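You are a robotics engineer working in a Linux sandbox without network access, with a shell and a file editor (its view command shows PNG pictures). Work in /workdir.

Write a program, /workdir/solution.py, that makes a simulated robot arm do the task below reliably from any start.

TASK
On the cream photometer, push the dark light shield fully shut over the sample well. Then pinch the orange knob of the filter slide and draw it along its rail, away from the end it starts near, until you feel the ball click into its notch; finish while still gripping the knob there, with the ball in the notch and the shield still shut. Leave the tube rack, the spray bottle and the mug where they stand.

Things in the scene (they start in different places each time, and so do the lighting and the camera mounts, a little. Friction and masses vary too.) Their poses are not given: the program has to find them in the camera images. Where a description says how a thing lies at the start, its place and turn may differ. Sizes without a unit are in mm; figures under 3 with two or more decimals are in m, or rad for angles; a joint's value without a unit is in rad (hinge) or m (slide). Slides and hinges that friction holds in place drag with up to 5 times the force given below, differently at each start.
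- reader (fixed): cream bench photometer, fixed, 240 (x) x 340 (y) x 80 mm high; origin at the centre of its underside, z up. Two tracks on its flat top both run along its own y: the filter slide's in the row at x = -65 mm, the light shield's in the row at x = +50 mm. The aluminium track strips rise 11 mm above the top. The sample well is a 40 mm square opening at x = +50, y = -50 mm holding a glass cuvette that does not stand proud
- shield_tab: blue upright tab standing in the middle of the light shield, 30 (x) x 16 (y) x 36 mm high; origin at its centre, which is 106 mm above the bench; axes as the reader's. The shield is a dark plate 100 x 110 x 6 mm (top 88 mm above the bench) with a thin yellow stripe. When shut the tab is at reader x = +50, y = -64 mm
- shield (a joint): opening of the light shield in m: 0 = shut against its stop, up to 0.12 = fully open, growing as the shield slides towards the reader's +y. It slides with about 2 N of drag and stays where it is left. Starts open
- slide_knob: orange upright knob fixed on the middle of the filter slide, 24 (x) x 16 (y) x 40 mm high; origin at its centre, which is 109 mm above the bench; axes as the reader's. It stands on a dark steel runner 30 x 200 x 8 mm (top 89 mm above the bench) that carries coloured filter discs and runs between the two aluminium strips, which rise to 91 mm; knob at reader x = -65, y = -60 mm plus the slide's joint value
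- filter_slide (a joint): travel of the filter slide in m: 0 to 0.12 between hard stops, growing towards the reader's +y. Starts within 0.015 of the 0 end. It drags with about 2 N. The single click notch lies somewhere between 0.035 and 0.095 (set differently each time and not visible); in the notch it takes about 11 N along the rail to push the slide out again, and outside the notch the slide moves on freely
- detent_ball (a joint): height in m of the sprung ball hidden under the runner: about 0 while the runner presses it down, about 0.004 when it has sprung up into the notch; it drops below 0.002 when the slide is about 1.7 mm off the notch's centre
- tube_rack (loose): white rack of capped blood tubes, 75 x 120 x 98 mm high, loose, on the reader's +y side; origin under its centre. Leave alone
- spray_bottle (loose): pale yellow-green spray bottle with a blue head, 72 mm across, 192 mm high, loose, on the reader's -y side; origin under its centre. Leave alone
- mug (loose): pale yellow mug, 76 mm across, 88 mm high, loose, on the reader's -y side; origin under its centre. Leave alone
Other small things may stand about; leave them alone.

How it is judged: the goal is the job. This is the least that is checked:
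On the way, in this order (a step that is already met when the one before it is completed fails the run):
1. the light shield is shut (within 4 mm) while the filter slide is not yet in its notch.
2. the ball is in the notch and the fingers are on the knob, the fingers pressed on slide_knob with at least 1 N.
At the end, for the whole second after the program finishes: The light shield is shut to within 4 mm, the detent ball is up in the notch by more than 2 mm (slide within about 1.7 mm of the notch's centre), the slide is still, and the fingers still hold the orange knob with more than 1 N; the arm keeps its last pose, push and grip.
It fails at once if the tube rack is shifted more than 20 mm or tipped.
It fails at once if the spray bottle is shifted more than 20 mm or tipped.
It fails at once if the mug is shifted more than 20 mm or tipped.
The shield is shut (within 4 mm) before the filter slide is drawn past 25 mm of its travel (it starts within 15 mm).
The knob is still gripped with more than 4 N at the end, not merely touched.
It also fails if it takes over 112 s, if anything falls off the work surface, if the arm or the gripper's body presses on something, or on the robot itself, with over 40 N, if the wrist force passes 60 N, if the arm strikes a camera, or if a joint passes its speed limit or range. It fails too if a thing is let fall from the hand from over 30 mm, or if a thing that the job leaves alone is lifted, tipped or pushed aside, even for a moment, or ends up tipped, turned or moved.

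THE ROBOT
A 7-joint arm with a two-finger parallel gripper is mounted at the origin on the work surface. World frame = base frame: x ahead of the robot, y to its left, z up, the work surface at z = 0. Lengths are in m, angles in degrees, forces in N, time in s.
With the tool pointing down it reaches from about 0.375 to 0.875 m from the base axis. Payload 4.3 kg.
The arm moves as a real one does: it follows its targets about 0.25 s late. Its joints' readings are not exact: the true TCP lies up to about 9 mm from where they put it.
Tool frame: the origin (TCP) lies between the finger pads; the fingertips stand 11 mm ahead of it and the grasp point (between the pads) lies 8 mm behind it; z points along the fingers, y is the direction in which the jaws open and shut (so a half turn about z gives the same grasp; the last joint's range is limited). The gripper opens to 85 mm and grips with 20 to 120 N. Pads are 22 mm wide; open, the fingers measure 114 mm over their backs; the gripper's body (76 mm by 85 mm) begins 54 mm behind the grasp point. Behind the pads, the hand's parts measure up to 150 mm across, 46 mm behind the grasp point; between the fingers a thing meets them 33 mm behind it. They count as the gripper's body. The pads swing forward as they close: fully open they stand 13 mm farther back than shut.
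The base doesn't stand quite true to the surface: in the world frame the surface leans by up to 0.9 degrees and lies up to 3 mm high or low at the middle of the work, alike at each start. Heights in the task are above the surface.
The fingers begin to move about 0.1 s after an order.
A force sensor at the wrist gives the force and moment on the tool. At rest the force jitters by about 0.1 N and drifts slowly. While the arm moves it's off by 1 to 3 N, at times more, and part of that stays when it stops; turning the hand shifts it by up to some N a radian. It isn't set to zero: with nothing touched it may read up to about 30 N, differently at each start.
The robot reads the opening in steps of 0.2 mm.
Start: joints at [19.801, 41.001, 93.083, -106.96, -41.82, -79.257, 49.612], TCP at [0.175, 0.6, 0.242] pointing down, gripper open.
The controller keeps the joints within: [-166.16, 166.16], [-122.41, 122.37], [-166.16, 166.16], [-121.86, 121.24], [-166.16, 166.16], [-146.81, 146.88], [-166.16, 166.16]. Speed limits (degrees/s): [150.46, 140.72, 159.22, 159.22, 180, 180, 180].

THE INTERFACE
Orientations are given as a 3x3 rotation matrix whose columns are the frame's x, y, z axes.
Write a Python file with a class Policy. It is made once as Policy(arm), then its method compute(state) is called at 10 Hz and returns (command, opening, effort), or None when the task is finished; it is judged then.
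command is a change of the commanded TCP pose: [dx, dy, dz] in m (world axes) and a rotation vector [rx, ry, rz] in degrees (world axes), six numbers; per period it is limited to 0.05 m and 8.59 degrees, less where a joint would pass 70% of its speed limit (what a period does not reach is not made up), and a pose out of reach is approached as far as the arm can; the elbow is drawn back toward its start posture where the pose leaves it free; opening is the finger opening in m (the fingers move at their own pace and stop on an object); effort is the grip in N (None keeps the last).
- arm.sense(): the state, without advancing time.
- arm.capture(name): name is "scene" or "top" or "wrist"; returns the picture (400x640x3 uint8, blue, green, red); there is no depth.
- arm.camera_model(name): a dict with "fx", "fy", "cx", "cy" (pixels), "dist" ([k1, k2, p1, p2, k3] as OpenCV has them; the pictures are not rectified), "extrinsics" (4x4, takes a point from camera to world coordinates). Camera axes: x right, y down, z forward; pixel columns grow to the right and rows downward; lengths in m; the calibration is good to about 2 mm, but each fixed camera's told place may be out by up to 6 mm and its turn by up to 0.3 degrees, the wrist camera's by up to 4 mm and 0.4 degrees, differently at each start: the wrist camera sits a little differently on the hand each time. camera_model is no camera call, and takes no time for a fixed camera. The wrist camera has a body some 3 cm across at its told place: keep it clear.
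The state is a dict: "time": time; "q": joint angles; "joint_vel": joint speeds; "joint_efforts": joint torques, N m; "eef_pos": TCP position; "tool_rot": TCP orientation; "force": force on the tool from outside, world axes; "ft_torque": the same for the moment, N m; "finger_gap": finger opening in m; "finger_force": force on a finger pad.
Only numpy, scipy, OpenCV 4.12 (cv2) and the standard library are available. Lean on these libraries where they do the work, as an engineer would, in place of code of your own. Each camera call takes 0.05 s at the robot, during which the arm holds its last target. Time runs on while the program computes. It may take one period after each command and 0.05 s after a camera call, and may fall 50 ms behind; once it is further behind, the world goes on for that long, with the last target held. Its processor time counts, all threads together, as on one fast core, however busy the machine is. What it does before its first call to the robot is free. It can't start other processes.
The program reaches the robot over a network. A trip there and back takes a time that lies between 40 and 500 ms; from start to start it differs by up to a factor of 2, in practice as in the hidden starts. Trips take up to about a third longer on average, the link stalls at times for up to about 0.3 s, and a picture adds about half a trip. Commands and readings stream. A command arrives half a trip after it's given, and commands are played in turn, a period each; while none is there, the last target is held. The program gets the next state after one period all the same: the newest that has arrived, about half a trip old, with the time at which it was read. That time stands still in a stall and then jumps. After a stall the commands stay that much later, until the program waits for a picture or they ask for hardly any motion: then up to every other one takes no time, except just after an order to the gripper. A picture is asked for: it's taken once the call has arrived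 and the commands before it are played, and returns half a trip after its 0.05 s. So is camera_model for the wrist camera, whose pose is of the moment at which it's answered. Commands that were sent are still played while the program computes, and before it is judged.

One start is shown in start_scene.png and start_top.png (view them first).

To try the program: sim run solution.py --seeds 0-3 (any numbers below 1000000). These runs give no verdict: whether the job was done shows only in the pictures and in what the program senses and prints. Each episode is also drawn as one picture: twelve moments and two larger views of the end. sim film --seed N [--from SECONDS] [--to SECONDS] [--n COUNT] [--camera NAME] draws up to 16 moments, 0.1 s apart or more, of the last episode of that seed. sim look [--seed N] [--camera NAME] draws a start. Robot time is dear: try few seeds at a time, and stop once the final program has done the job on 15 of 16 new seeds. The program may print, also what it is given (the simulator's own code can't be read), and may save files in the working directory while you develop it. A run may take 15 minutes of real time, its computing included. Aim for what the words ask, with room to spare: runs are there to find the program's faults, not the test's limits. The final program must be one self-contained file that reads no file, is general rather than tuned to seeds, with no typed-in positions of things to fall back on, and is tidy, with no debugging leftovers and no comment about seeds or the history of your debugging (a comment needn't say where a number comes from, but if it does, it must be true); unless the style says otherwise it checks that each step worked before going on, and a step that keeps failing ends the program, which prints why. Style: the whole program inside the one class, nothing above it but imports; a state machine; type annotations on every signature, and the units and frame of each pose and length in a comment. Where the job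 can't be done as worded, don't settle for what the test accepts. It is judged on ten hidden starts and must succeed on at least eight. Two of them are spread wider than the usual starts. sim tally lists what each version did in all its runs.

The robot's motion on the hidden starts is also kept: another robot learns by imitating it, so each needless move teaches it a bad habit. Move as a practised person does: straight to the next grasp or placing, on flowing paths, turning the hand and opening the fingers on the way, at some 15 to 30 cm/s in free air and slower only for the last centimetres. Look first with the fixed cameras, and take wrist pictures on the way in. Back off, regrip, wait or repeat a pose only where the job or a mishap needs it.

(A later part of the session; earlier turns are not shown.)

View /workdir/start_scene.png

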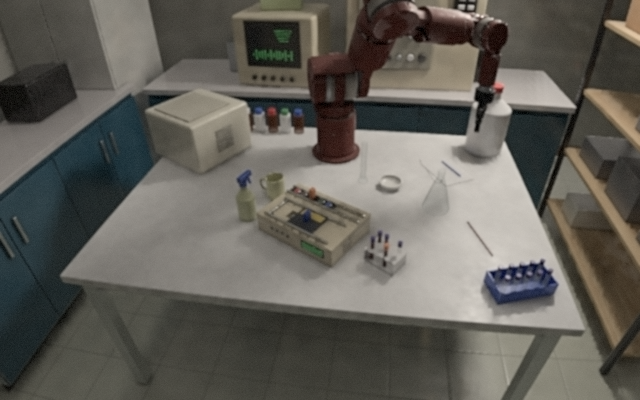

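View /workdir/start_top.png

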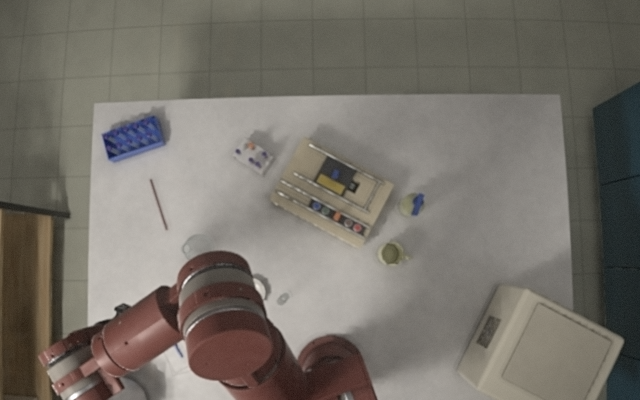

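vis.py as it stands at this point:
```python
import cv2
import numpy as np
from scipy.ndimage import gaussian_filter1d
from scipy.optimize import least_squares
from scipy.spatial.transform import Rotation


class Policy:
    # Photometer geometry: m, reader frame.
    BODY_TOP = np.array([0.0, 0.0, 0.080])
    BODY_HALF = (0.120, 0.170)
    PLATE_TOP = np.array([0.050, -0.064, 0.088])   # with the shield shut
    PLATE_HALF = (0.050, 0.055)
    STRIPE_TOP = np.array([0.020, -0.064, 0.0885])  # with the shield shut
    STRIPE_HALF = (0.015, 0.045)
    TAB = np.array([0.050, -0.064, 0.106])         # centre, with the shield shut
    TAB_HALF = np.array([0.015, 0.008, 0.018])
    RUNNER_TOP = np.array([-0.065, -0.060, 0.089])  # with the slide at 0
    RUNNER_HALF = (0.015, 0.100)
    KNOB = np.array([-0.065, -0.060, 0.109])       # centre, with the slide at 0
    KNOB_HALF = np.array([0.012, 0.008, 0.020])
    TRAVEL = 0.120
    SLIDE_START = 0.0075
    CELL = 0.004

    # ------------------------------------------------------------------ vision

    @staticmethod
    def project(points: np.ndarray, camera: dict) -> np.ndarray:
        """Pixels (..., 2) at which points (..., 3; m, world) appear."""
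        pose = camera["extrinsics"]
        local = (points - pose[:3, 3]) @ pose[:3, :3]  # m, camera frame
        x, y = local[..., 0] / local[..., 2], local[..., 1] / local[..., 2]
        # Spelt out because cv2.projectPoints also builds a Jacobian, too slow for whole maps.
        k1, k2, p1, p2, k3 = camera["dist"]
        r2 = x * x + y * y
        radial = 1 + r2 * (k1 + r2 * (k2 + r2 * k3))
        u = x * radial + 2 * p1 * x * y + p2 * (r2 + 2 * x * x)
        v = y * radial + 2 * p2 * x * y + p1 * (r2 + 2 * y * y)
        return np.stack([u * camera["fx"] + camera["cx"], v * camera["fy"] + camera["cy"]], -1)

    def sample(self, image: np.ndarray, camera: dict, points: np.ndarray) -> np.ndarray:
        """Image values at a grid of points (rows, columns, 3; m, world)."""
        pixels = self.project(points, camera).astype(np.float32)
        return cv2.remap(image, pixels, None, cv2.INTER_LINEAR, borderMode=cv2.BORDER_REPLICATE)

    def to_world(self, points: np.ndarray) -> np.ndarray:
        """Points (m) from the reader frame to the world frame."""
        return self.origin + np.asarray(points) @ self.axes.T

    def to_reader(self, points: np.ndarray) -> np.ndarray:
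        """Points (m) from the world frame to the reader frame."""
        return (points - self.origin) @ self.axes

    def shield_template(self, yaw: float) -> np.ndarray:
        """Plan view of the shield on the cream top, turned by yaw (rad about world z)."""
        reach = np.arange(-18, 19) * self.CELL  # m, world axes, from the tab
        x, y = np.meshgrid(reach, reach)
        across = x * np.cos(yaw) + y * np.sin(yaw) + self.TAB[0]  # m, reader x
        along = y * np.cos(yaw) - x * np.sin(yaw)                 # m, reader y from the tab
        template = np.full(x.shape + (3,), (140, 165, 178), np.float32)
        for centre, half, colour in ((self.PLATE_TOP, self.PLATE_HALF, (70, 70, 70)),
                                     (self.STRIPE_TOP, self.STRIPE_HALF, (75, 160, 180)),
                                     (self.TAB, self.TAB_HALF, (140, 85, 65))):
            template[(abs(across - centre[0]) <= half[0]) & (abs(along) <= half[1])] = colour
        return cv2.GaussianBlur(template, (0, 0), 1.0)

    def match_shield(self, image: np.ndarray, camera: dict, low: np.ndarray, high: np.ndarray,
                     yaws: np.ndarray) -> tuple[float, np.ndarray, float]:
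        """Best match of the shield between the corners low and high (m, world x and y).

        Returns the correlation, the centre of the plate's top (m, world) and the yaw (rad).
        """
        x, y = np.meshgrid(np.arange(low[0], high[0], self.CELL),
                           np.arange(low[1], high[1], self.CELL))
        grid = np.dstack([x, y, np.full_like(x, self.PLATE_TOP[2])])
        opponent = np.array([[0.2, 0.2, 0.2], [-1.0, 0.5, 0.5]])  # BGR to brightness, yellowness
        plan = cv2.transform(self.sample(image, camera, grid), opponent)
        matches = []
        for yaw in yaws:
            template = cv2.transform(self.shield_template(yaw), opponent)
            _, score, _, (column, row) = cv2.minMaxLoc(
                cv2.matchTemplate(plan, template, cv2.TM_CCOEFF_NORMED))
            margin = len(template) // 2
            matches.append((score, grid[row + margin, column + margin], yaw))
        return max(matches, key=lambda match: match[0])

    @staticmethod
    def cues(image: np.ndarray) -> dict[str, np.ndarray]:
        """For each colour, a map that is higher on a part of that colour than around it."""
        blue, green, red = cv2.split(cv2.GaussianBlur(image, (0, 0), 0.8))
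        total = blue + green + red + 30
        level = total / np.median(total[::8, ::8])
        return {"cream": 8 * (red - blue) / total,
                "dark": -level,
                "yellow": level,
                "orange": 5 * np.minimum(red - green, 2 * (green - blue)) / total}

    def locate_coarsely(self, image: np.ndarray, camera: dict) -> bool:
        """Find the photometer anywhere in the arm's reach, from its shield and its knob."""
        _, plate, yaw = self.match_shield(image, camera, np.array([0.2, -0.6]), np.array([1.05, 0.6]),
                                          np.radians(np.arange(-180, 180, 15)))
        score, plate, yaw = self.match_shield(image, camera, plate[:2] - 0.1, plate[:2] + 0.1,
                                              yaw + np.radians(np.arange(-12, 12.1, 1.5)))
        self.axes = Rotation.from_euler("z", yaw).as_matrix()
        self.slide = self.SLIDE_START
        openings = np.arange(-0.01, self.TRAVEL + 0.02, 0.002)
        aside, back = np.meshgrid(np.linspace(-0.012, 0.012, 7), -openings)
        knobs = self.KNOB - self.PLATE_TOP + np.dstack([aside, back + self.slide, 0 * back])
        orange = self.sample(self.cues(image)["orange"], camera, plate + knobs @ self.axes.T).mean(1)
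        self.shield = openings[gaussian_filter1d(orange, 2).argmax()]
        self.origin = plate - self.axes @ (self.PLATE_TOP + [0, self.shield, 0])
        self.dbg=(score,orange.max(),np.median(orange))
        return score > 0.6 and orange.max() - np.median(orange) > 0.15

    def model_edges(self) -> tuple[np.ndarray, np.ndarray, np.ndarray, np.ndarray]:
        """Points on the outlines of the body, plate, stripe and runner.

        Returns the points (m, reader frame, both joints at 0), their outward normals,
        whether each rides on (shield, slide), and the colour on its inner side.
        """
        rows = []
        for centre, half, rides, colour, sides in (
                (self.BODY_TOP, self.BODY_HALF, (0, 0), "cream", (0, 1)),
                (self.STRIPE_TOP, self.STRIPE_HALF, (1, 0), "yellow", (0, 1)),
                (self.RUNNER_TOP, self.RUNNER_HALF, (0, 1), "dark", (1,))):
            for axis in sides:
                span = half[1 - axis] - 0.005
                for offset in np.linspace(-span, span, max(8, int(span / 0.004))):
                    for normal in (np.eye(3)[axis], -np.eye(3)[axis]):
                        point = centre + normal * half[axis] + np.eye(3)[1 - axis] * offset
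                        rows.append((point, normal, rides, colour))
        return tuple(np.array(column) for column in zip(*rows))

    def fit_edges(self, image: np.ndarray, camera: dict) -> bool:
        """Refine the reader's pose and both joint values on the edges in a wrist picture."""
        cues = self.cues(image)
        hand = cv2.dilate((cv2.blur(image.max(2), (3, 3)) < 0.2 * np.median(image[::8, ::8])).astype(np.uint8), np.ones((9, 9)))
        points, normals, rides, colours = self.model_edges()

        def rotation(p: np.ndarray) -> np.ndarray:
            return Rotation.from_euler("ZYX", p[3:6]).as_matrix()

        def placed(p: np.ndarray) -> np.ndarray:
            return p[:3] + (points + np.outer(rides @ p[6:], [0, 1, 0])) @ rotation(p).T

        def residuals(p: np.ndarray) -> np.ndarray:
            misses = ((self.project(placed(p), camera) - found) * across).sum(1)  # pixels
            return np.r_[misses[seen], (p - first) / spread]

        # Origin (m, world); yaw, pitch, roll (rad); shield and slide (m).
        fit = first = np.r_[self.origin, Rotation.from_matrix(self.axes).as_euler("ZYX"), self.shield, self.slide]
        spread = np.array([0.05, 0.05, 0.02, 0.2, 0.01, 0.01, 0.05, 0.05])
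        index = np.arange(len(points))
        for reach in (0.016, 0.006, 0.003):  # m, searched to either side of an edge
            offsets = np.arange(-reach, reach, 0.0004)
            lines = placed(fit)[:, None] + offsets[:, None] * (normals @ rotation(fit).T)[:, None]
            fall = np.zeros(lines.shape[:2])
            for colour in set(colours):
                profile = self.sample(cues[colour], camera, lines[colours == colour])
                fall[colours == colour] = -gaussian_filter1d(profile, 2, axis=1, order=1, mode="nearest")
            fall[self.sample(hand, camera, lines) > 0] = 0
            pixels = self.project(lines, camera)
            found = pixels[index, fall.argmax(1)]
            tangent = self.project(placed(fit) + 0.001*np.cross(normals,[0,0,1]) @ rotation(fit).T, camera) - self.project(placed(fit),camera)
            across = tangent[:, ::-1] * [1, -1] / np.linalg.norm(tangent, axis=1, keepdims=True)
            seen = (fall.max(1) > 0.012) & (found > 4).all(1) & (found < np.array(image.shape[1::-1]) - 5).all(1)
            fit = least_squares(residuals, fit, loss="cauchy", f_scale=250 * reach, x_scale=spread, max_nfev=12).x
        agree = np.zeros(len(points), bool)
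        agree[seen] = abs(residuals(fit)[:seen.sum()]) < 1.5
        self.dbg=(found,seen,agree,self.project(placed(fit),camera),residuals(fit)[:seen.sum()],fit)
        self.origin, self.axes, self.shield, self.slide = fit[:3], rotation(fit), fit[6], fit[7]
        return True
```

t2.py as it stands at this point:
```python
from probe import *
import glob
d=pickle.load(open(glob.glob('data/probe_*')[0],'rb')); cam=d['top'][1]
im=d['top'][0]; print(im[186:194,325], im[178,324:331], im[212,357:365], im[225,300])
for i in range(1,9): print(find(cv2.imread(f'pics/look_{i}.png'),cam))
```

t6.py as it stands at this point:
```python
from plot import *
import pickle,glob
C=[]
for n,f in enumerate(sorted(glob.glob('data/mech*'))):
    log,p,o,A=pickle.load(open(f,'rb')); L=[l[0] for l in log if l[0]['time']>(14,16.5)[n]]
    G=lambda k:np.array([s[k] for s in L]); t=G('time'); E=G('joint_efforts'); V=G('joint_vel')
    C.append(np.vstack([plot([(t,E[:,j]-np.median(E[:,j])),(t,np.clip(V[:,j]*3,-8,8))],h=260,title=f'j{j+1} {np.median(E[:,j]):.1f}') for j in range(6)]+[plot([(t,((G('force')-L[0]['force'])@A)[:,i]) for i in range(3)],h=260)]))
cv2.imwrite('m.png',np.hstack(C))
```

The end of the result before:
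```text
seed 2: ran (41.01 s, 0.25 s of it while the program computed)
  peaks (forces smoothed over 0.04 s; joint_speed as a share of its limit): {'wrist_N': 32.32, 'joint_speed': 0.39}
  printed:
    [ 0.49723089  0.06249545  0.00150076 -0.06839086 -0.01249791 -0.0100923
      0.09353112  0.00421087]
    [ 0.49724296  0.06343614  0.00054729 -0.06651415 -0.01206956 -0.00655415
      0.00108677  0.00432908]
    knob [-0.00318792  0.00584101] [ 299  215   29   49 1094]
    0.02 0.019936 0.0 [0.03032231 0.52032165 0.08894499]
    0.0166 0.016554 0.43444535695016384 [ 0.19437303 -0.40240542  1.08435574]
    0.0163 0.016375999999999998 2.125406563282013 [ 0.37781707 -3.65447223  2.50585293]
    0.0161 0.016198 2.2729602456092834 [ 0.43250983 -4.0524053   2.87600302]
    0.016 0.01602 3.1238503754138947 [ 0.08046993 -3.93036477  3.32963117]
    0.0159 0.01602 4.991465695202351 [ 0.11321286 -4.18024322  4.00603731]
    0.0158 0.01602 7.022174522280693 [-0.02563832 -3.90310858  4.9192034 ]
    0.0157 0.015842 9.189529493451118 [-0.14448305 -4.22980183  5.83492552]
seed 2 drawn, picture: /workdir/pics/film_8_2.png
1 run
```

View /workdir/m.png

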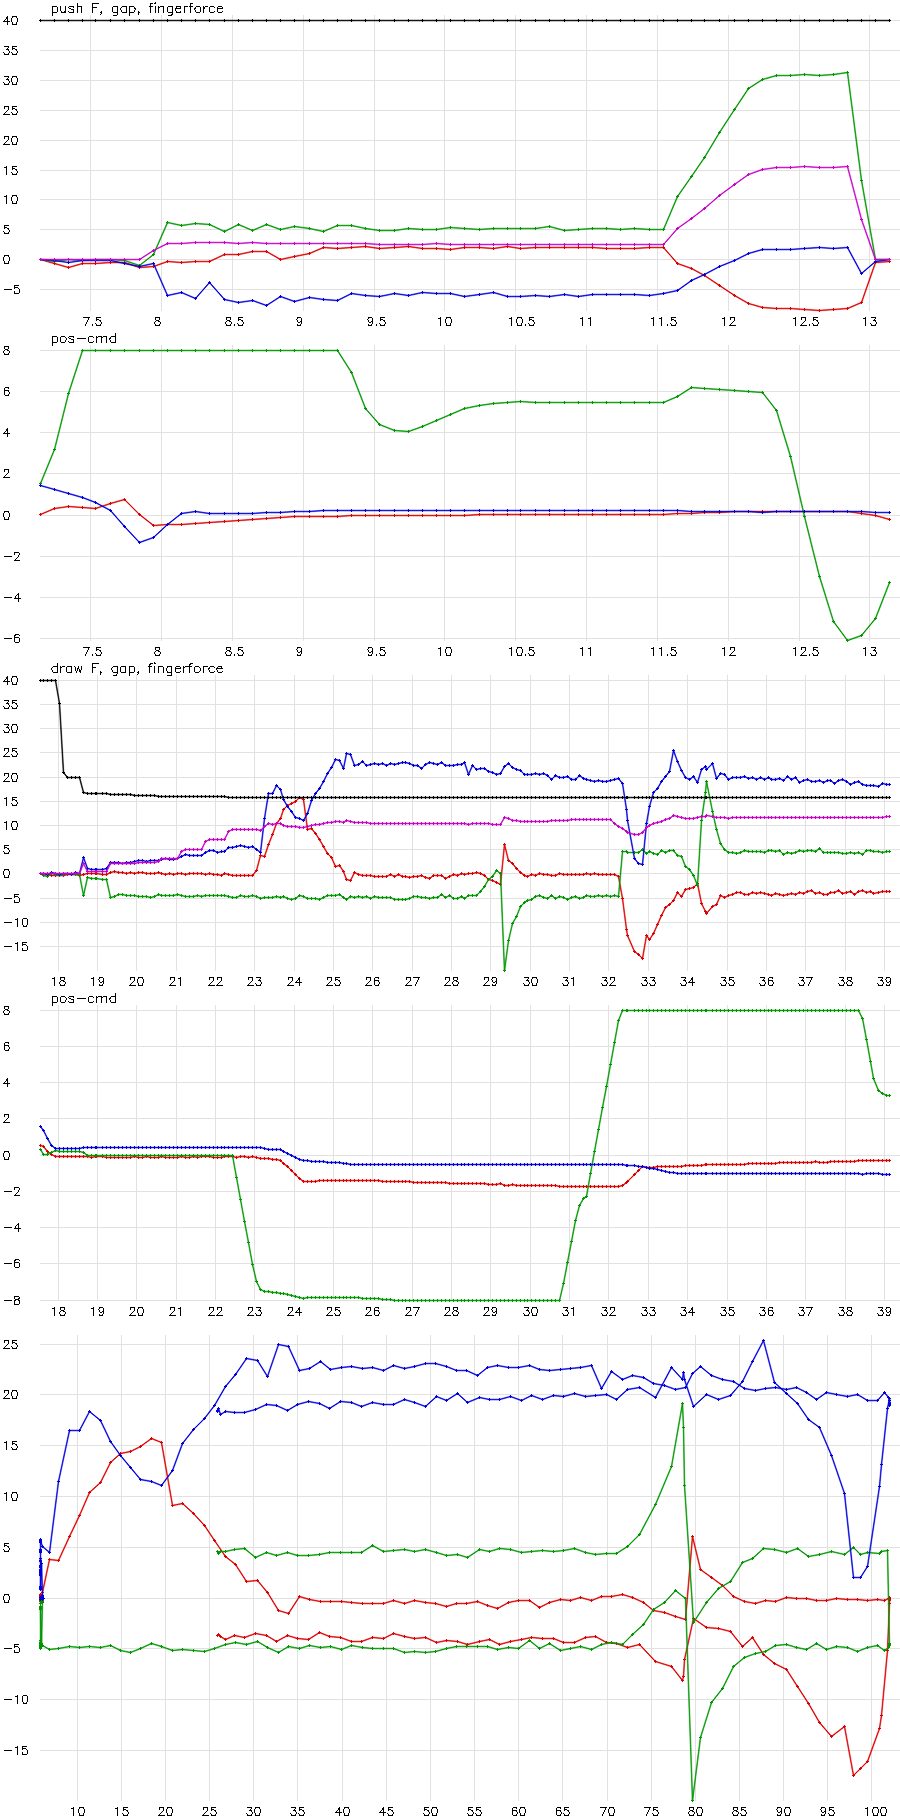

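```bash
cd /workdir; cat > t7.py <<'E'
from vis import *
import pickle,glob
np.set_printoptions(precision=2,suppress=True,linewidth=200)
P=Policy();R=[]
for f in sorted(glob.glob('old/mech*')):
    log,p,o,A=pickle.load(open(f,'rb')); P.locate_coarsely(p[0][0].astype('f4'),p[0][1]); print(P.origin*1e3)
    im,m=p[1][:2]
    for i in range(3):
        P.fit_edges(im.astype('f4'),m); found,seen,agree,pr,res,fit=P.dbg;print(fit[:3]*1e3,np.degrees(fit[3:6]),fit[6:]*1e3,seen.sum(),agree.sum())
    v=cv2.resize(im,None,fx=3,fy=3,interpolation=2)
    for q,s,a in zip(found,seen,pr):
        if s: cv2.circle(v,tuple(((q+.5)*3).astype(int).tolist()),2,(0,0,255),-1)
        cv2.circle(v,tuple(((a+.5)*3).astype(int).tolist()),2,(255,0,0),-1)
    R.append(v[100:1000])
cv2.imwrite('m.png',np.vstack(R))
E
python3 t7.py
```

View /workdir/m.png

```text
[509.88  51.46   0.  ]
[497.17  62.54   1.45] [-3.92 -0.69 -0.6 ] [93.48  4.22] 153 147
[497.24  62.56   1.46] [-3.92 -0.76 -0.61] [93.42  4.08] 155 147
[497.24  62.57   1.5 ] [-3.91 -0.77 -0.61] [93.42  4.08] 155 148
[634. -46.   0.]
[629.19 -32.19   5.66] [ 4.41 -0.36  0.67] [59.83 13.27] 147 142
[629.18 -32.11   5.72] [ 4.39 -0.35  0.72] [60.04 13.19] 150 142
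[629.15 -32.11   5.74] [ 4.39 -0.32  0.75] [59.85 13.24] 150 142
```

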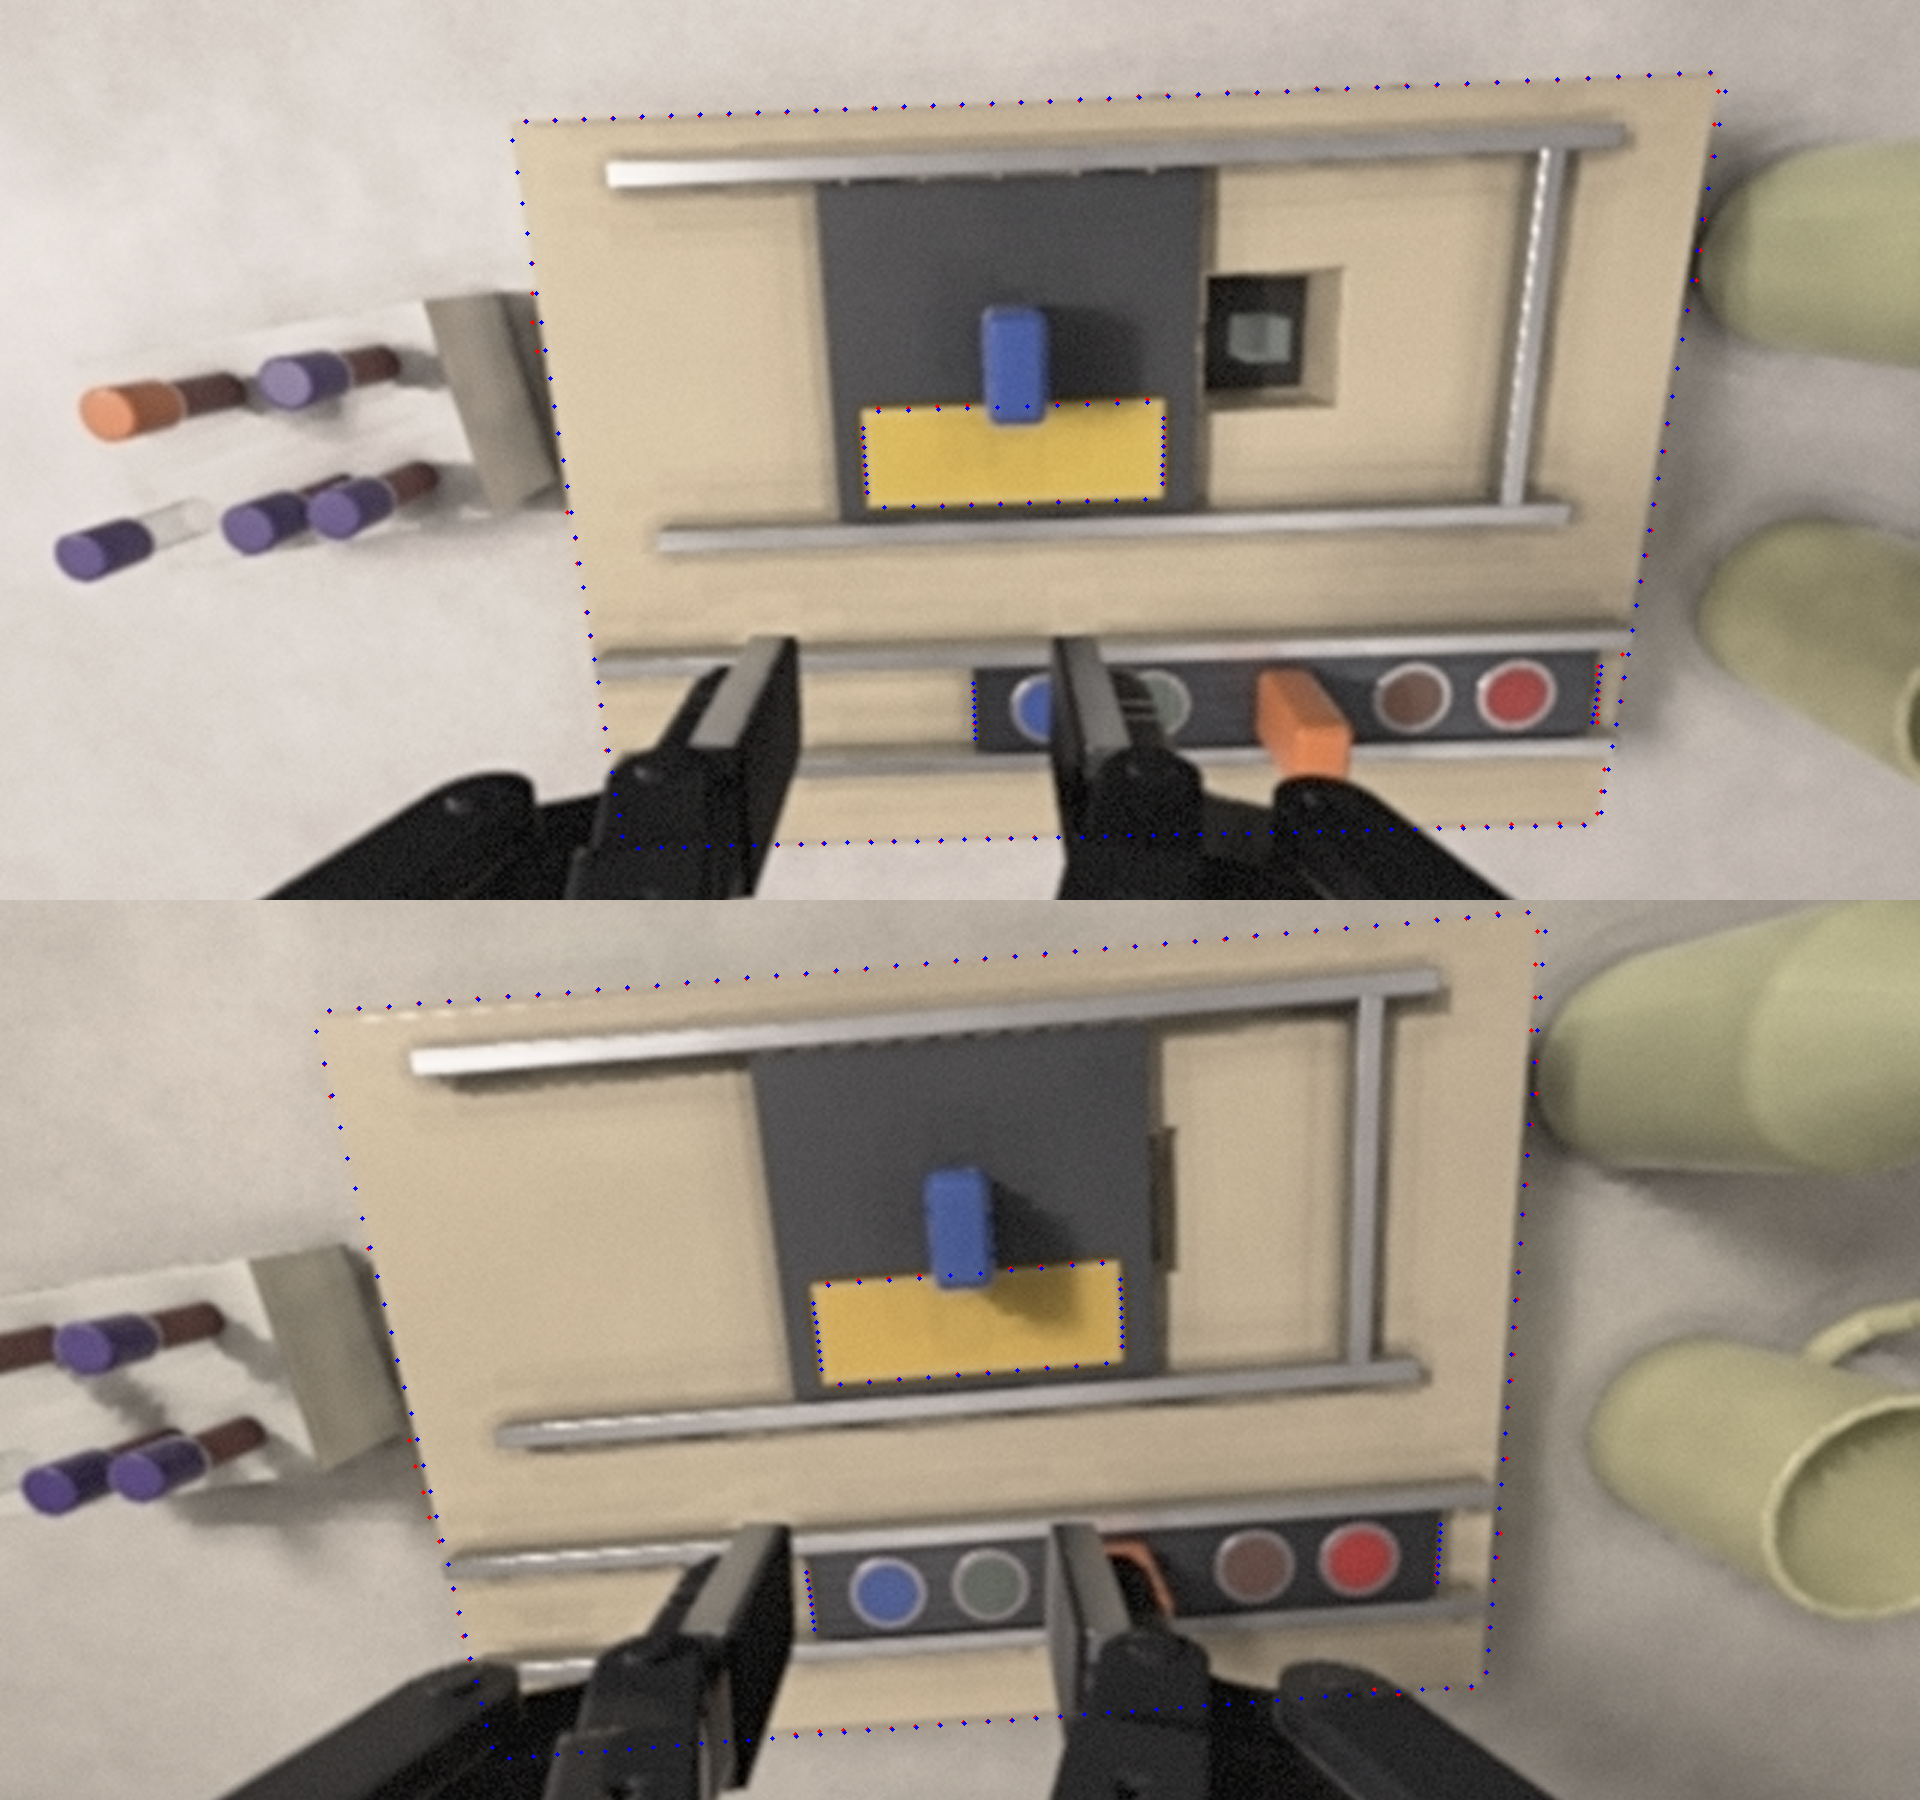

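```bash
cd /workdir; cat > solution.py <<'E'
from collections import Counter, deque
from typing import Any, Callable

import cv2
import numpy as np
from scipy.interpolate import BSpline
from scipy.ndimage import gaussian_filter1d
from scipy.optimize import least_squares
from scipy.spatial.transform import Rotation


class Policy:
    """Shuts the photometer's light shield, then draws its filter slide into the click notch.

    A state machine; each state is a method that runs once a period:
        survey > approach > push > reach > pinch > draw > settle > done
    A failed step is tried again, through release if the hand must let go first.

    Lengths are in m, angles in rad, forces in N and times in s. The world frame is the
    robot's base; the reader frame is the photometer's, with y along both tracks. The hand
    points down with its jaws along the tracks, so a pad's face drives both tab and knob.
    """

    # The photometer: centres and half sizes, m, reader frame, shield and slide at 0.
    BODY_TOP, BODY_HALF = np.array([0.0, 0.0, 0.080]), (0.120, 0.170)
    PLATE_TOP, PLATE_HALF = np.array([0.050, -0.064, 0.088]), (0.050, 0.055)
    STRIPE_TOP, STRIPE_HALF = np.array([0.020, -0.064, 0.0885]), (0.015, 0.045)
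    TAB, TAB_HALF = np.array([0.050, -0.064, 0.106]), (0.015, 0.008)
    KNOB, KNOB_HALF = np.array([-0.065, -0.060, 0.109]), (0.012, 0.008)
    ALONG = np.array([0.0, 1.0, 0.0])  # direction of both tracks, reader frame
    TRAVEL = 0.120                     # m, of shield and slide alike
    NOTCH_RANGE = (0.035, 0.095)       # m of slide travel
    NOTCH_RAMP = 0.007                 # m to either side of the notch in which the ball is felt

    # Motion.
    PERIOD = 0.1                                  # s
    LOOK_POINT = np.array([-0.015, 0.060, 0.24])  # TCP for the wrist picture: m, reader frame
    WORK_HEIGHT = 0.113                           # TCP on tab and knob: m, reader z
    CRUISE = 0.28                                 # m/s
    ACCELERATION = 0.45                           # m/s^2
    ARM_STIFFNESS = 6500.0                        # N/m along the tracks

    # Gripper. The pinch is light while drawing, so that the pads give before the stiff arm
    # can load the rail sideways; the grip is made firm once the ball is in the notch.
    STRADDLE = 0.050         # m, opening with tab or knob loose between the pads
    PINCH = 0.0157           # m, opening that squeezes the knob lightly
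    PINCH_FORCE = 9.0        # N
    PAD_STIFFNESS = 21000.0  # N/m of opening
    EFFORT = 20.0            # N

    CELL = 0.004  # m per pixel of a plan view
    TRIES = 3

    def __init__(self, arm: Any) -> None:
        self.arm = arm
        self.state: Callable[[], None] = self.survey
        self.ticks = 0  # periods spent in this state
        self.failures: Counter = Counter()
        self.now = arm.sense()
        self.fresh = True  # False while the link stalls
        self.trail: deque = deque(maxlen=4)  # latest TCP readings: m, world

        self.target = self.now["eef_pos"].copy()                  # commanded TCP: m, world
        self.heading = Rotation.from_matrix(self.now["tool_rot"])  # commanded tool axes, world
        self.command = np.zeros(6)                                # m and degrees, world axes
        self.opening = self.now["finger_gap"]                     # m
        self.path: deque = deque()  # (TCP in m, tool axes), world, one for each period
        self.idle = 0               # readings since the path ran out

        self.hand_eye = np.eye(4)  # wrist camera in the tool frame, m
        self.origin = np.zeros(3)  # reader's origin: m, world
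        self.axes = np.eye(3)      # reader's axes, world
        self.shield = 0.0          # m of opening
        self.slide = 0.0075        # m of travel; the middle of its start range until seen

        self.pad_forces: list[float] = []  # N, while the shield slides
        self.tare = np.zeros(3)            # wrist force with the hand free: N, world
        self.grasp = np.zeros(3)           # commanded TCP at the pinch: m, reader frame
        self.direction = 1                 # sense of the draw along reader y
        self.drags: deque = deque(maxlen=25)  # N, while the slide runs free
        self.drag = 0.0                    # N
        self.leash = 0.0                   # m of slide travel that the command may go to
        self.eased_at: float | None = None  # m of slide travel where the drag fell off
        self.notch = 0.0                   # m of slide travel

    def compute(self, state: dict) -> tuple[np.ndarray, float, float] | None:
        """Run the current state for one period."""
        self.fresh = state["time"] > self.now["time"]
        self.now = state
        if self.fresh:
            self.trail.append(state["eef_pos"])
            self.ticks += 1
            self.idle += 1
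        self.command = np.zeros(6)
        self.state()
        if self.state == self.done:
            return None
        if self.path:
            self.move_to(*self.path.popleft())
            self.idle = 0
        return self.command, self.opening, self.EFFORT

    # ---------------------------------------------------------------- states

    def survey(self) -> None:
        """Find the photometer with a fixed camera and set off on an arc around the base."""
        name = "scene" if self.failures["survey"] % 2 else "top"
        image = self.arm.capture(name).astype(np.float32)
        if not self.locate_coarsely(image, self.arm.camera_model(name)):
            self.retry("the fixed cameras do not show the photometer", self.survey)
            return
        self.hand_eye = np.linalg.inv(self.tool_pose()) @ self.arm.camera_model("wrist")["extrinsics"]
        goal = self.to_world(self.LOOK_POINT)                     # m, world
        ends = np.array([self.target[:2], goal[:2]])              # m, world x and y
        radii = np.linalg.norm(ends, axis=1, keepdims=True)       # m from the base axis
        bisector = (ends / radii).mean(0)
        bend = np.r_[bisector * radii.mean() / (bisector @ bisector), goal[2] + 0.06]  # m, world
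        self.plan([bend, goal], [self.CRUISE, self.CRUISE])
        self.opening = self.STRADDLE
        self.enter(self.approach)

    def approach(self) -> None:
        """Above the photometer, measure it with the wrist camera; then swoop onto the tab."""
        if not self.arrived(0.008):
            return
        if not self.locate_finely(*self.wrist_picture()):
            self.retry("the wrist camera does not show the photometer clearly", self.approach)
            return
        # TCP places: m, reader frame.
        astride = np.array([self.TAB[0], self.TAB[1] + self.shield, self.WORK_HEIGHT])
        nearly_shut = np.array([self.TAB[0], self.shut_y() + 0.004, self.WORK_HEIGHT])
        level = astride - self.ALONG * min(0.028, (astride[1] - nearly_shut[1]) / 2)
        self.plan(self.to_world([astride + [0, 0, 0.056], astride, level, nearly_shut]),
                  [0.16, 0.06, 0.10, 0.14])
        self.pad_forces = []
        self.enter(self.push)

    def push(self) -> None:
        """Push the tab with one pad until the shield's stop is felt; then head for the knob."""
        to_go = self.to_reader(self.now["eef_pos"])[1] - self.shut_y()  # m, reader y
        pad = self.now["finger_force"]
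        sliding = np.median(self.pad_forces) if len(self.pad_forces) > 2 else 5.0  # N
        if pad > sliding + 1.5 and to_go < 0.010:
            self.origin = self.origin + self.axes @ self.ALONG * to_go  # touch corrects sight
            # TCP places: m, reader frame. The open pads leave the tab and take the knob sideways.
            clear = np.r_[self.TAB[:2], self.WORK_HEIGHT]
            knob = np.array([self.KNOB[0], self.KNOB[1] + self.slide, self.WORK_HEIGHT])
            self.plan(self.to_world([clear, knob + [0.055, 0, 0], knob]), [0.14, 0.18, 0.10])
            self.enter(self.reach)
        elif pad > sliding + 6.0:
            self.retry("the hand was blocked before the shield was shut", self.release)
        elif to_go < -0.012 or self.idle > 80:
            self.retry("the shield's stop was not felt", self.release)
        elif self.fresh:
            if pad > 0.3:
                self.pad_forces.append(pad)
            if not self.path:
                self.nudge(-0.004 * self.PERIOD * self.ALONG)

    def reach(self) -> None:
        """Bring the pads to either side of the knob, narrowing them as they get there."""
        if not self.path:
            self.opening = max(0.030, self.opening - 0.005)
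        if self.arrived(0.004):
            self.tare = self.now["force"]
            self.grasp = self.to_reader(self.target)
            self.enter(self.pinch)

    def pinch(self) -> None:
        """Close lightly on the knob, and see meanwhile that the shield is shut."""
        if self.opening > self.PINCH + 0.002:
            self.opening = self.opening - 0.005 if self.opening > self.PINCH + 0.008 else self.PINCH
            self.ticks = 0
            return
        if self.ticks == 1 and not self.shield_is_shut(*self.wrist_picture()):
            self.retry("the shield is not shut", self.release)
            return
        shortfall = self.PINCH_FORCE - self.now["finger_force"]  # N
        if abs(shortfall) < 3.5 and self.now["finger_gap"] < self.PINCH + 0.002:
            self.direction, self.eased_at = 1, None
            self.enter(self.draw)
        elif self.ticks > 30:
            self.retry("the knob is not between the pads", self.release)
        elif self.fresh and self.ticks % 6 == 0:
            self.opening = min(self.opening - shortfall / self.PAD_STIFFNESS, self.PINCH + 0.001)

    def draw(self) -> None:
        """Draw the slide until the click: the drag eases off, and then the notch holds it.

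        The command runs ahead of the felt position by no more than the notch's ramp gives
        warning of, so that however late the readings are, the ball is not pushed out again.
        """
        if not self.fresh:
            return
        sign = self.direction
        travel = self.slide_travel(self.now["eef_pos"])  # m
        load = self.load()
        resistance = -sign * load[1]  # N
        first, last = self.NOTCH_RANGE[::sign]
        alert = sign * (travel - first) > -self.NOTCH_RAMP - 0.002 and len(self.drags) > 2
        if alert and resistance > self.drag + (2.0 if self.eased_at is not None else 4.0):
            self.notch = travel - sign * resistance / (2 * self.PAD_STIFFNESS)
            self.nudge((self.notch + sign * 0.0005 - self.slide_travel(self.target)) * self.ALONG)
            self.enter(self.settle)
            return
        if np.linalg.norm(load) > 42.0 or self.ticks > 300:
            self.retry("the slide is jammed", self.release)
            return
        if sign * (travel - last) > self.NOTCH_RAMP:
            self.direction, self.eased_at = -sign, None
            self.retry("no click was felt", self.draw)
            return

        if self.eased_at is None and alert and resistance < self.drag - 1.5:
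            self.eased_at = travel
        elif self.eased_at is not None and sign * (travel - self.eased_at) > self.NOTCH_RAMP + 0.001:
            self.eased_at = None
        if self.eased_at is None:
            if abs(travel - self.slide) > 0.002 and resistance > 0:
                self.drags.append(resistance)
                self.drag = float(np.median(self.drags))
            free = max(0.005, sign * (first - travel) - self.NOTCH_RAMP)  # m surely free ahead
            self.leash = travel + sign * (free + self.drag / self.ARM_STIFFNESS)
        else:
            self.leash += sign * 0.0012 * self.PERIOD

        # Steps: m, reader frame. Across the rail the hand yields to the load, by 3 mm at most.
        strayed = self.to_reader(self.target) - self.grasp
        step = np.clip(strayed + load * [6e-6, 0, 3e-6], -0.003, 0.003) - strayed
        slack = sign * (self.leash - self.slide_travel(self.target))
        step[1] = sign * np.clip(0.6 * slack, 0, 0.018 * self.PERIOD)
        self.nudge(step)

    def settle(self) -> None:
        """With the pull eased, see that the slide rests in the notch, and make the grip firm."""
        if self.ticks < 8 or (not self.still(0.0002) and self.ticks < 30):
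            return
        travel = self.slide_travel(self.now["eef_pos"])  # m
        if abs(travel - self.notch) > 0.001:
            self.opening = self.PINCH
            self.direction = 1 if travel < self.notch else -1
            self.eased_at, self.leash = self.notch, self.notch
            self.retry("the slide does not stay in the notch", self.draw)
        elif self.opening > 0:
            self.opening = 0.0
        elif self.now["finger_force"] > 0.75 * self.EFFORT:
            print(f"Shield shut, knob held, slide in its notch at {1000 * travel:.1f} mm.")
            self.enter(self.done)
        elif self.ticks > 45:
            self.retry("the knob was lost", self.release)

    def release(self) -> None:
        """After a mishap: let go, rise, and look again."""
        self.opening = self.STRADDLE
        if self.ticks >= 8:
            above = self.target + [0, 0, 0.10]  # m, world
            self.plan([above, self.to_world(self.LOOK_POINT)], [0.15, 0.20])
            self.enter(self.approach)

    def done(self) -> None:
        """The end, of the job or of its tries."""

    def enter(self, state: Callable[[], None]) -> None:
        """Change to another state."""
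        self.state, self.ticks = state, 0

    def retry(self, reason: str, state: Callable[[], None]) -> None:
        """Count a failure of the current step and go on with state, or give up."""
        step = self.state.__name__
        self.failures[step] += 1
        self.path.clear()
        if self.failures[step] >= self.TRIES:
            print(f"Giving up in {step}: {reason}.")
            self.enter(self.done)
            return
        print(f"Trying again after {step}: {reason}.")
        if state == self.release:
            self.move_to(self.now["eef_pos"], self.heading)  # stop pressing
        self.enter(state)

    # ---------------------------------------------------------------- frames and senses

    def to_world(self, points: np.ndarray | list) -> np.ndarray:
        """Points (m) from the reader frame to the world frame."""
        return self.origin + np.asarray(points) @ self.axes.T

    def to_reader(self, points: np.ndarray) -> np.ndarray:
        """Points (m) from the world frame to the reader frame."""
        return (points - self.origin) @ self.axes

    def shut_y(self) -> float:
        """The TCP's place (m, reader y) when the pushing pad has shut the shield."""
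        return self.TAB[1] + self.TAB_HALF[1] - self.STRADDLE / 2

    def slide_travel(self, tcp: np.ndarray) -> float:
        """The slide's travel (m) with its knob held at tcp (m, world)."""
        return self.to_reader(tcp)[1] - self.KNOB[1]

    def tool_pose(self) -> np.ndarray:
        """The latest tool pose (4x4, m, world)."""
        return np.vstack([np.c_[self.now["tool_rot"], self.now["eef_pos"]], [0, 0, 0, 1]])

    def load(self) -> np.ndarray:
        """The knob's force on the hand (N, reader axes)."""
        return (self.now["force"] - self.tare) @ self.axes

    def still(self, within: float) -> bool:
        """Whether the latest TCP readings differ by less than within (m)."""
        return bool(np.ptp(self.trail, axis=0).max() < within)

    # ---------------------------------------------------------------- motion

    def move_to(self, position: np.ndarray, heading: Rotation) -> None:
        """Command the TCP to position (m, world) and heading (world) in this period."""
        turn = (heading * self.heading.inv()).as_rotvec(degrees=True)
        self.command += np.r_[position - self.target, turn]
        self.target, self.heading = position.copy(), heading

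    def nudge(self, step: np.ndarray) -> None:
        """Shift the commanded TCP by step (m, reader axes)."""
        self.move_to(self.target + self.axes @ step, self.heading)

    def plan(self, corners: np.ndarray | list, speeds: list[float]) -> None:
        """Lay a path that rounds the corners (m, world) at speeds (m/s) and ends on the last.

        On the way the hand turns to point down with its jaws along the tracks.
        """
        control = np.c_[np.vstack([self.target, corners]), np.r_[speeds[0], speeds]]
        knots = np.r_[0, 0, np.linspace(0, 1, len(control) - 1), 1, 1]
        curve = BSpline(knots, control, 2)(np.linspace(0, 1, 400))
        steps = np.linalg.norm(np.diff(curve[:, :3], axis=0), axis=1)  # m
        gone = np.r_[0, np.cumsum(steps)]                              # m along the path
        from_end = np.minimum(gone, gone[-1] - gone)                   # m from the nearer end
        speed = np.minimum(curve[:, 3], np.sqrt(2 * self.ACCELERATION * from_end))
        times = np.r_[0, np.cumsum(2 * steps / (speed[1:] + speed[:-1] + 1e-9))]
        goal = Rotation.from_matrix(self.axes @ np.diag([1, -1, -1]))
        turn = (goal * self.heading.inv()).as_rotvec()
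        self.path.clear()
        for share in np.linspace(0, 1, int(times[-1] / self.PERIOD) + 2)[1:]:
            position = np.array([np.interp(share * times[-1], times, axis) for axis in curve.T[:3]])
            eased = np.sin(min(share / 0.9, 1) * np.pi / 2) ** 2
            self.path.append((position, Rotation.from_rotvec(eased * turn) * self.heading))

    def arrived(self, within: float) -> bool:
        """Whether the TCP is within (m) of the path's end; if it stops short, go the rest."""
        if self.path:
            return False
        if np.linalg.norm(self.now["eef_pos"] - self.target) < within:
            return True
        if self.idle > 12 and self.still(0.001):
            self.retry("the arm stops short of its goal", self.state)
            goal, self.target = self.target, self.now["eef_pos"].copy()  # m, world
            self.heading = Rotation.from_matrix(self.now["tool_rot"])
            self.plan([(self.target + goal) / 2, goal], [0.08, 0.08])
        return False

    # ---------------------------------------------------------------- vision

    def wrist_picture(self) -> tuple[np.ndarray, dict]:
        """A wrist picture, and the camera's model as it was taken."""
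        image = self.arm.capture("wrist").astype(np.float32)
        self.now = self.arm.sense()
        return image, {**self.wrist, "extrinsics": self.tool_pose() @ self.hand_eye}

    @staticmethod
    def project(points: np.ndarray, camera: dict) -> np.ndarray:
        """Pixels (..., 2) at which points (..., 3; m, world) appear.

        Spelt out because cv2.projectPoints also builds a Jacobian, a waste on whole maps.
        """
        pose = camera["extrinsics"]
        local = (points - pose[:3, 3]) @ pose[:3, :3]  # m, camera frame
        x, y = local[..., 0] / local[..., 2], local[..., 1] / local[..., 2]
        k1, k2, p1, p2, k3 = camera["dist"]
        r2 = x * x + y * y
        radial = 1 + r2 * (k1 + r2 * (k2 + r2 * k3))
        u = x * radial + 2 * p1 * x * y + p2 * (r2 + 2 * x * x)
        v = y * radial + 2 * p2 * x * y + p1 * (r2 + 2 * y * y)
        return np.stack([u * camera["fx"] + camera["cx"], v * camera["fy"] + camera["cy"]], -1)

    def sample(self, image: np.ndarray, camera: dict, points: np.ndarray) -> np.ndarray:
        """Image values at a grid of points (rows, columns, 3; m, world)."""
        pixels = self.project(points, camera).astype(np.float32)
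        return cv2.remap(image, pixels, None, cv2.INTER_LINEAR, borderMode=cv2.BORDER_REPLICATE)

    @staticmethod
    def orangeness(image: np.ndarray) -> np.ndarray:
        """A map that is about 0.2 on the knob and far lower on cream, yellow and red."""
        blue, green, red = cv2.split(cv2.GaussianBlur(image, (0, 0), 0.8))
        return np.minimum(red - green, 2 * (green - blue)) / (blue + green + red + 30)

    def locate_coarsely(self, image: np.ndarray, camera: dict) -> bool:
        """Find the photometer anywhere ahead of the robot, from its shield and its knob."""
        low, high = np.array([0.2, -0.6]), np.array([1.05, 0.6])  # m, world x and y
        _, plate, yaw = self.match_shield(image, camera, low, high, np.radians(np.arange(-90, 91, 15)))
        score, plate, yaw = self.match_shield(image, camera, plate[:2] - 0.1, plate[:2] + 0.1,
                                              yaw + np.radians(np.arange(-12, 12.1, 1.5)))
        self.axes = Rotation.from_euler("z", yaw).as_matrix()
        # How far the knob lies behind the shield tells how far the shield is open.
        openings = np.arange(-0.01, self.TRAVEL + 0.02, 0.002)  # m
        aside, back = np.meshgrid(np.linspace(-1, 1, 7) * self.KNOB_HALF[0], self.slide - openings)
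        knobs = self.KNOB - self.PLATE_TOP + np.dstack([aside, back, 0 * back])  # m, reader axes
        orange = self.sample(self.orangeness(image), camera, plate + knobs @ self.axes.T).mean(1)
        self.shield = openings[gaussian_filter1d(orange, 2).argmax()]
        self.origin = plate - self.axes @ (self.PLATE_TOP + self.shield * self.ALONG)
        return score > 0.6 and orange.max() - np.median(orange) > 0.03

    def locate_finely(self, image: np.ndarray, camera: dict) -> bool:
        """Measure the reader's pose, the shield and the slide in a wrist picture from above."""
        yaw = np.arctan2(self.axes[1, 0], self.axes[0, 0])
        plate_offset = self.PLATE_TOP + self.shield * self.ALONG  # m, reader frame
        near = self.to_world(plate_offset)[:2]                    # m, world x and y
        _, plate, yaw = self.match_shield(image, camera, near - 0.11, near + 0.11,
                                          yaw + np.radians(np.arange(-6, 6.1, 1.5)))
        origin = plate - Rotation.from_euler("z", yaw).apply(plate_offset)  # m, world
        fit, on_body, on_stripe = self.fit_edges(
            image, camera, np.r_[origin, yaw, 0, 0, self.shield], (0.018, 0.007, 0.003))
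        if on_body < 0.5 or on_stripe < 0.6:
            return False
        axes = Rotation.from_euler("ZYX", fit[3:6]).as_matrix()
        slide = self.find_knob(image, camera, fit[:3], axes)
        if slide is None:
            return False
        # The fitted lean is too uncertain to steer by: level the frame about the working height.
        pivot = np.array([0, 0, self.WORK_HEIGHT])  # m, reader frame
        self.origin = fit[:3] + axes @ pivot - pivot
        self.axes = Rotation.from_euler("z", fit[3]).as_matrix()
        self.shield, self.slide = fit[6], slide
        return True

    def shield_is_shut(self, image: np.ndarray, camera: dict) -> bool:
        """Whether a wrist picture from the knob shows the shield at its stop."""
        guess = np.r_[self.origin, Rotation.from_matrix(self.axes).as_euler("ZYX"), 0]
        fit, _, on_stripe = self.fit_edges(image, camera, guess, (0.012, 0.005, 0.002))
        return on_stripe > 0.5 and fit[6] < 0.0035

    def shield_template(self, yaw: float) -> np.ndarray:
        """Plan view (BGR) of the shield on the cream top, turned by yaw about world z."""
        reach = np.arange(-18, 19) * self.CELL  # m from the tab, world axes
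        x, y = np.meshgrid(reach, reach)
        across = x * np.cos(yaw) + y * np.sin(yaw) + self.TAB[0]  # m, reader x
        along = y * np.cos(yaw) - x * np.sin(yaw)                 # m from the tab, reader y
        template = np.full(x.shape + (3,), (140, 165, 178), np.float32)
        for centre, half, colour in ((self.PLATE_TOP, self.PLATE_HALF, (70, 70, 70)),
                                     (self.STRIPE_TOP, self.STRIPE_HALF, (75, 160, 180)),
                                     (self.TAB, self.TAB_HALF, (140, 85, 65))):
            template[(abs(across - centre[0]) <= half[0]) & (abs(along) <= half[1])] = colour
        return cv2.GaussianBlur(template, (0, 0), 1.0)

    def match_shield(self, image: np.ndarray, camera: dict, low: np.ndarray, high: np.ndarray,
                     yaws: np.ndarray) -> tuple[float, np.ndarray, float]:
        """Best match of the shield between the corners low and high (m, world x and y).

        Returns the correlation, the centre of the plate's top (m, world) and its yaw.
        """
        x, y = np.meshgrid(np.arange(low[0], high[0], self.CELL), np.arange(low[1], high[1], self.CELL))
        grid = np.dstack([x, y, np.full_like(x, self.PLATE_TOP[2])])  # m, world
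        opponent = np.array([[0.2, 0.2, 0.2], [-1.0, 0.5, 0.5]])  # BGR to brightness, yellowness
        plan = cv2.transform(self.sample(image, camera, grid), opponent)
        best = (-1.0, grid[0, 0], yaws[0])
        for yaw in yaws:
            template = cv2.transform(self.shield_template(yaw), opponent)
            scores = cv2.matchTemplate(plan, template, cv2.TM_CCOEFF_NORMED)
            _, score, _, (column, row) = cv2.minMaxLoc(scores)
            if score > best[0]:
                best = (score, grid[row + len(template) // 2, column + len(template) // 2], yaw)
        return best

    def outline(self) -> tuple[np.ndarray, ...]:
        """Points around the body's top and the stripe (m, reader frame, shield at 0).

        Returns them, their outward normals, and which of them belong to the stripe.
        """
        rows, unit = [], np.eye(3)
        for centre, half, stripe in ((self.BODY_TOP, self.BODY_HALF, False),
                                     (self.STRIPE_TOP, self.STRIPE_HALF, True)):
            for axis in (0, 1):
                span = half[1 - axis] - 0.005  # m to either side, short of the corners
                for offset in np.linspace(-span, span, max(10, int(span / 0.004))):
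                    for normal in (unit[axis], -unit[axis]):
                        point = centre + normal * half[axis] + unit[1 - axis] * offset
                        rows.append((point, normal, stripe))
        return tuple(np.array(column) for column in zip(*rows))

    def fit_edges(self, image: np.ndarray, camera: dict, guess: np.ndarray,
                  reaches: tuple[float, ...]) -> tuple[np.ndarray, float, float]:
        """Fit the outline to the picture's edges, sought within each of reaches (m) in turn.

        guess and the fit hold the reader's origin (m, world), its yaw, pitch and roll, and the
        shield's opening (m). Also returns the shares of body and stripe that lie on edges.
        """
        warmth = cv2.GaussianBlur(image[..., 2] - image[..., 0], (0, 0), 1.0) / np.median(image[::8, ::8])
        points, normals, stripe = self.outline()
        spread = np.array([0.05, 0.05, 0.01, 0.2, 0.005, 0.005, 0.05])  # doubt in each guess

        def placed(pose: np.ndarray, shift: np.ndarray | float = 0.0) -> np.ndarray:
            """The outline (m, world) at pose, shifted by shift (m, reader axes)."""
            local = points + np.outer(stripe * pose[6], self.ALONG) + shift
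            return pose[:3] + local @ Rotation.from_euler("ZYX", pose[3:6]).as_matrix().T

        def misses(pose: np.ndarray) -> np.ndarray:
            """Pixels by which the outline at pose misses the edges found."""
            return ((self.project(placed(pose), camera) - found) * across).sum(1)

        def residuals(pose: np.ndarray) -> np.ndarray:
            """The misses of the edges seen, and a weak pull towards the guess."""
            return np.r_[misses(pose)[seen], (pose - guess) / spread]

        fit = guess
        for reach in reaches:
            lines = placed(fit, np.arange(-reach, reach, 0.0003)[:, None, None] * normals)  # m, world
            fall = -gaussian_filter1d(self.sample(warmth, camera, lines), 2, axis=0, order=1)
            found = self.project(lines[fall.argmax(0), np.arange(len(points))], camera)
            tangent = (self.project(placed(fit, 0.001 * np.cross(normals, [0, 0, 1])), camera)
                       - self.project(placed(fit), camera))
            across = tangent[:, ::-1] * [1, -1] / np.linalg.norm(tangent, axis=1, keepdims=True)
            inside = ((found > 3) & (found < np.array(image.shape[1::-1]) - 4)).all(1)
            seen = inside & (fall.max(0) > 0.003)
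            fit = least_squares(residuals, fit, loss="cauchy", f_scale=300 * reach,
                                x_scale=spread, max_nfev=12).x
        agree = seen & (abs(misses(fit)) < 2.0)
        return fit, agree[~stripe].mean(), agree[stripe].mean()

    def find_knob(self, image: np.ndarray, camera: dict, origin: np.ndarray,
                  axes: np.ndarray) -> float | None:
        """The slide's travel (m) on a reader at origin (m, world); None if no knob shows."""
        aside, along = np.meshgrid(np.arange(-0.025, 0.025, 0.001),
                                   np.arange(-0.030, self.TRAVEL + 0.015, 0.001))  # m, reader axes
        row = origin + (self.KNOB + np.dstack([aside, along, 0 * along])) @ axes.T  # m, world
        orange = self.sample(self.orangeness(image), camera, row)
        peak = cv2.blur(orange, (7, 7)).max()
        count, labels, stats, _ = cv2.connectedComponentsWithStats((orange > 0.6 * peak).astype(np.uint8))
        if peak < 0.09 or count < 2 or stats[1:, cv2.CC_STAT_AREA].max() < 250:
            return None
        return float(along[labels == 1 + stats[1:, cv2.CC_STAT_AREA].argmax()].mean())
E
python3 - <<'E'
s=open('/workdir/solution.py').read()
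s=s.replace('''        self.hand_eye = np.linalg.inv(self.tool_pose()) @ self.arm.camera_model("wrist")["extrinsics"]
''','''        self.wrist = self.arm.camera_model("wrist")
        self.hand_eye = np.linalg.inv(self.tool_pose()) @ self.wrist["extrinsics"]
''').replace('''        self.hand_eye = np.eye(4) ''','''        self.wrist: dict = {}      # the wrist camera's model
        self.hand_eye = np.eye(4) ''')
open('/workdir/solution.py','w').write(s)
E
cat > t8.py <<'E'
from solution import *
import pickle,glob,time
np.set_printoptions(precision=2,suppress=True,linewidth=200)
d=pickle.load(open(glob.glob('data/probe_*')[0],'rb'))
class A:
    def sense(s): return d['st']
class Q(Policy):
    def fit_edges(s,*a):
        r=super().fit_edges(*a); f=r[0]; print('   ',f[:3]*1e3,np.degrees(f[3:6]),round(f[6]*1e3,1),np.array(r[1:])); return r
for n in('top','scene'):
    P=Q(A()); print(n,P.locate_coarsely(d[n][0].astype('f4'),d[n][1]),P.origin*1e3,P.axes[0],P.shield)
c=d['scene'][1]
for b,t in(((430,207),(437.5,165)),((358,177),(361,138))):
    print('glass',least_squares(lambda p:np.r_[P.project(np.r_[p[:2],0],c)-b,P.project(p,c)-t],[.5,.3,.2]).x*1e3)
for f in sorted(glob.glob('old/mech*')+glob.glob('data/fly*')):
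    p=pickle.load(open(f,'rb'))[1]; P=Q(A()); print(P.locate_coarsely(p[0][0].astype('f4'),p[0][1]))
    t=time.process_time();print(P.locate_finely(p[1][0].astype('f4'),p[1][1]),P.slide,time.process_time()-t)
log,p,o,Ax=pickle.load(open(glob.glob('data/mech*')[0],'rb'))
for dd in ([0,0,0],[.004,.005,.003],[-.004,-.005,-.003]):
  P.origin,P.axes=o+dd,Ax; print(P.shield_is_shut(p[-1][0].astype('f4'),p[-1][1]))
E
python3 t8.py
```

```text
top True [598. -76.   0.] [1. 0. 0.] 0.116
scene True [574. -80.   0.] [1. 0. 0.] 0.12000000000000001
glass [388.04 452.66 197.91]
glass [218.98 150.3  194.14]
True
    [593.14 -67.16   2.05] [ 4.22 -0.28  0.05] 110.7 [0.86 0.97]
True 0.007191144708423358 0.06421990599999994
True
    [503.77  21.94   0.77] [29.35 -0.04 -0.26] 51.8 [0.86 1.  ]
True 0.007097345132743397 0.0547795790000003
True
    [496.89  63.43   0.56] [-3.88 -0.43 -0.3 ] 92.9 [0.8  0.95]
True 0.0037057324840764645 0.067665898
True
    [629.03 -30.63   4.06] [ 4.44 -0.31  0.13] 57.6 [0.77 0.95]
False 0.0075 0.04291740799999966
    [497.05  63.31  -0.33] [-3.66 -0.69 -0.75] -0.6 [0.28 1.  ]
True
    [497.09  63.27  -0.28] [-3.68 -0.69 -0.73] -0.6 [0.28 1.  ]
True
    [497.05  63.22  -0.27] [-3.72 -0.66 -0.69] -0.5 [0.28 1.  ]
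True
```

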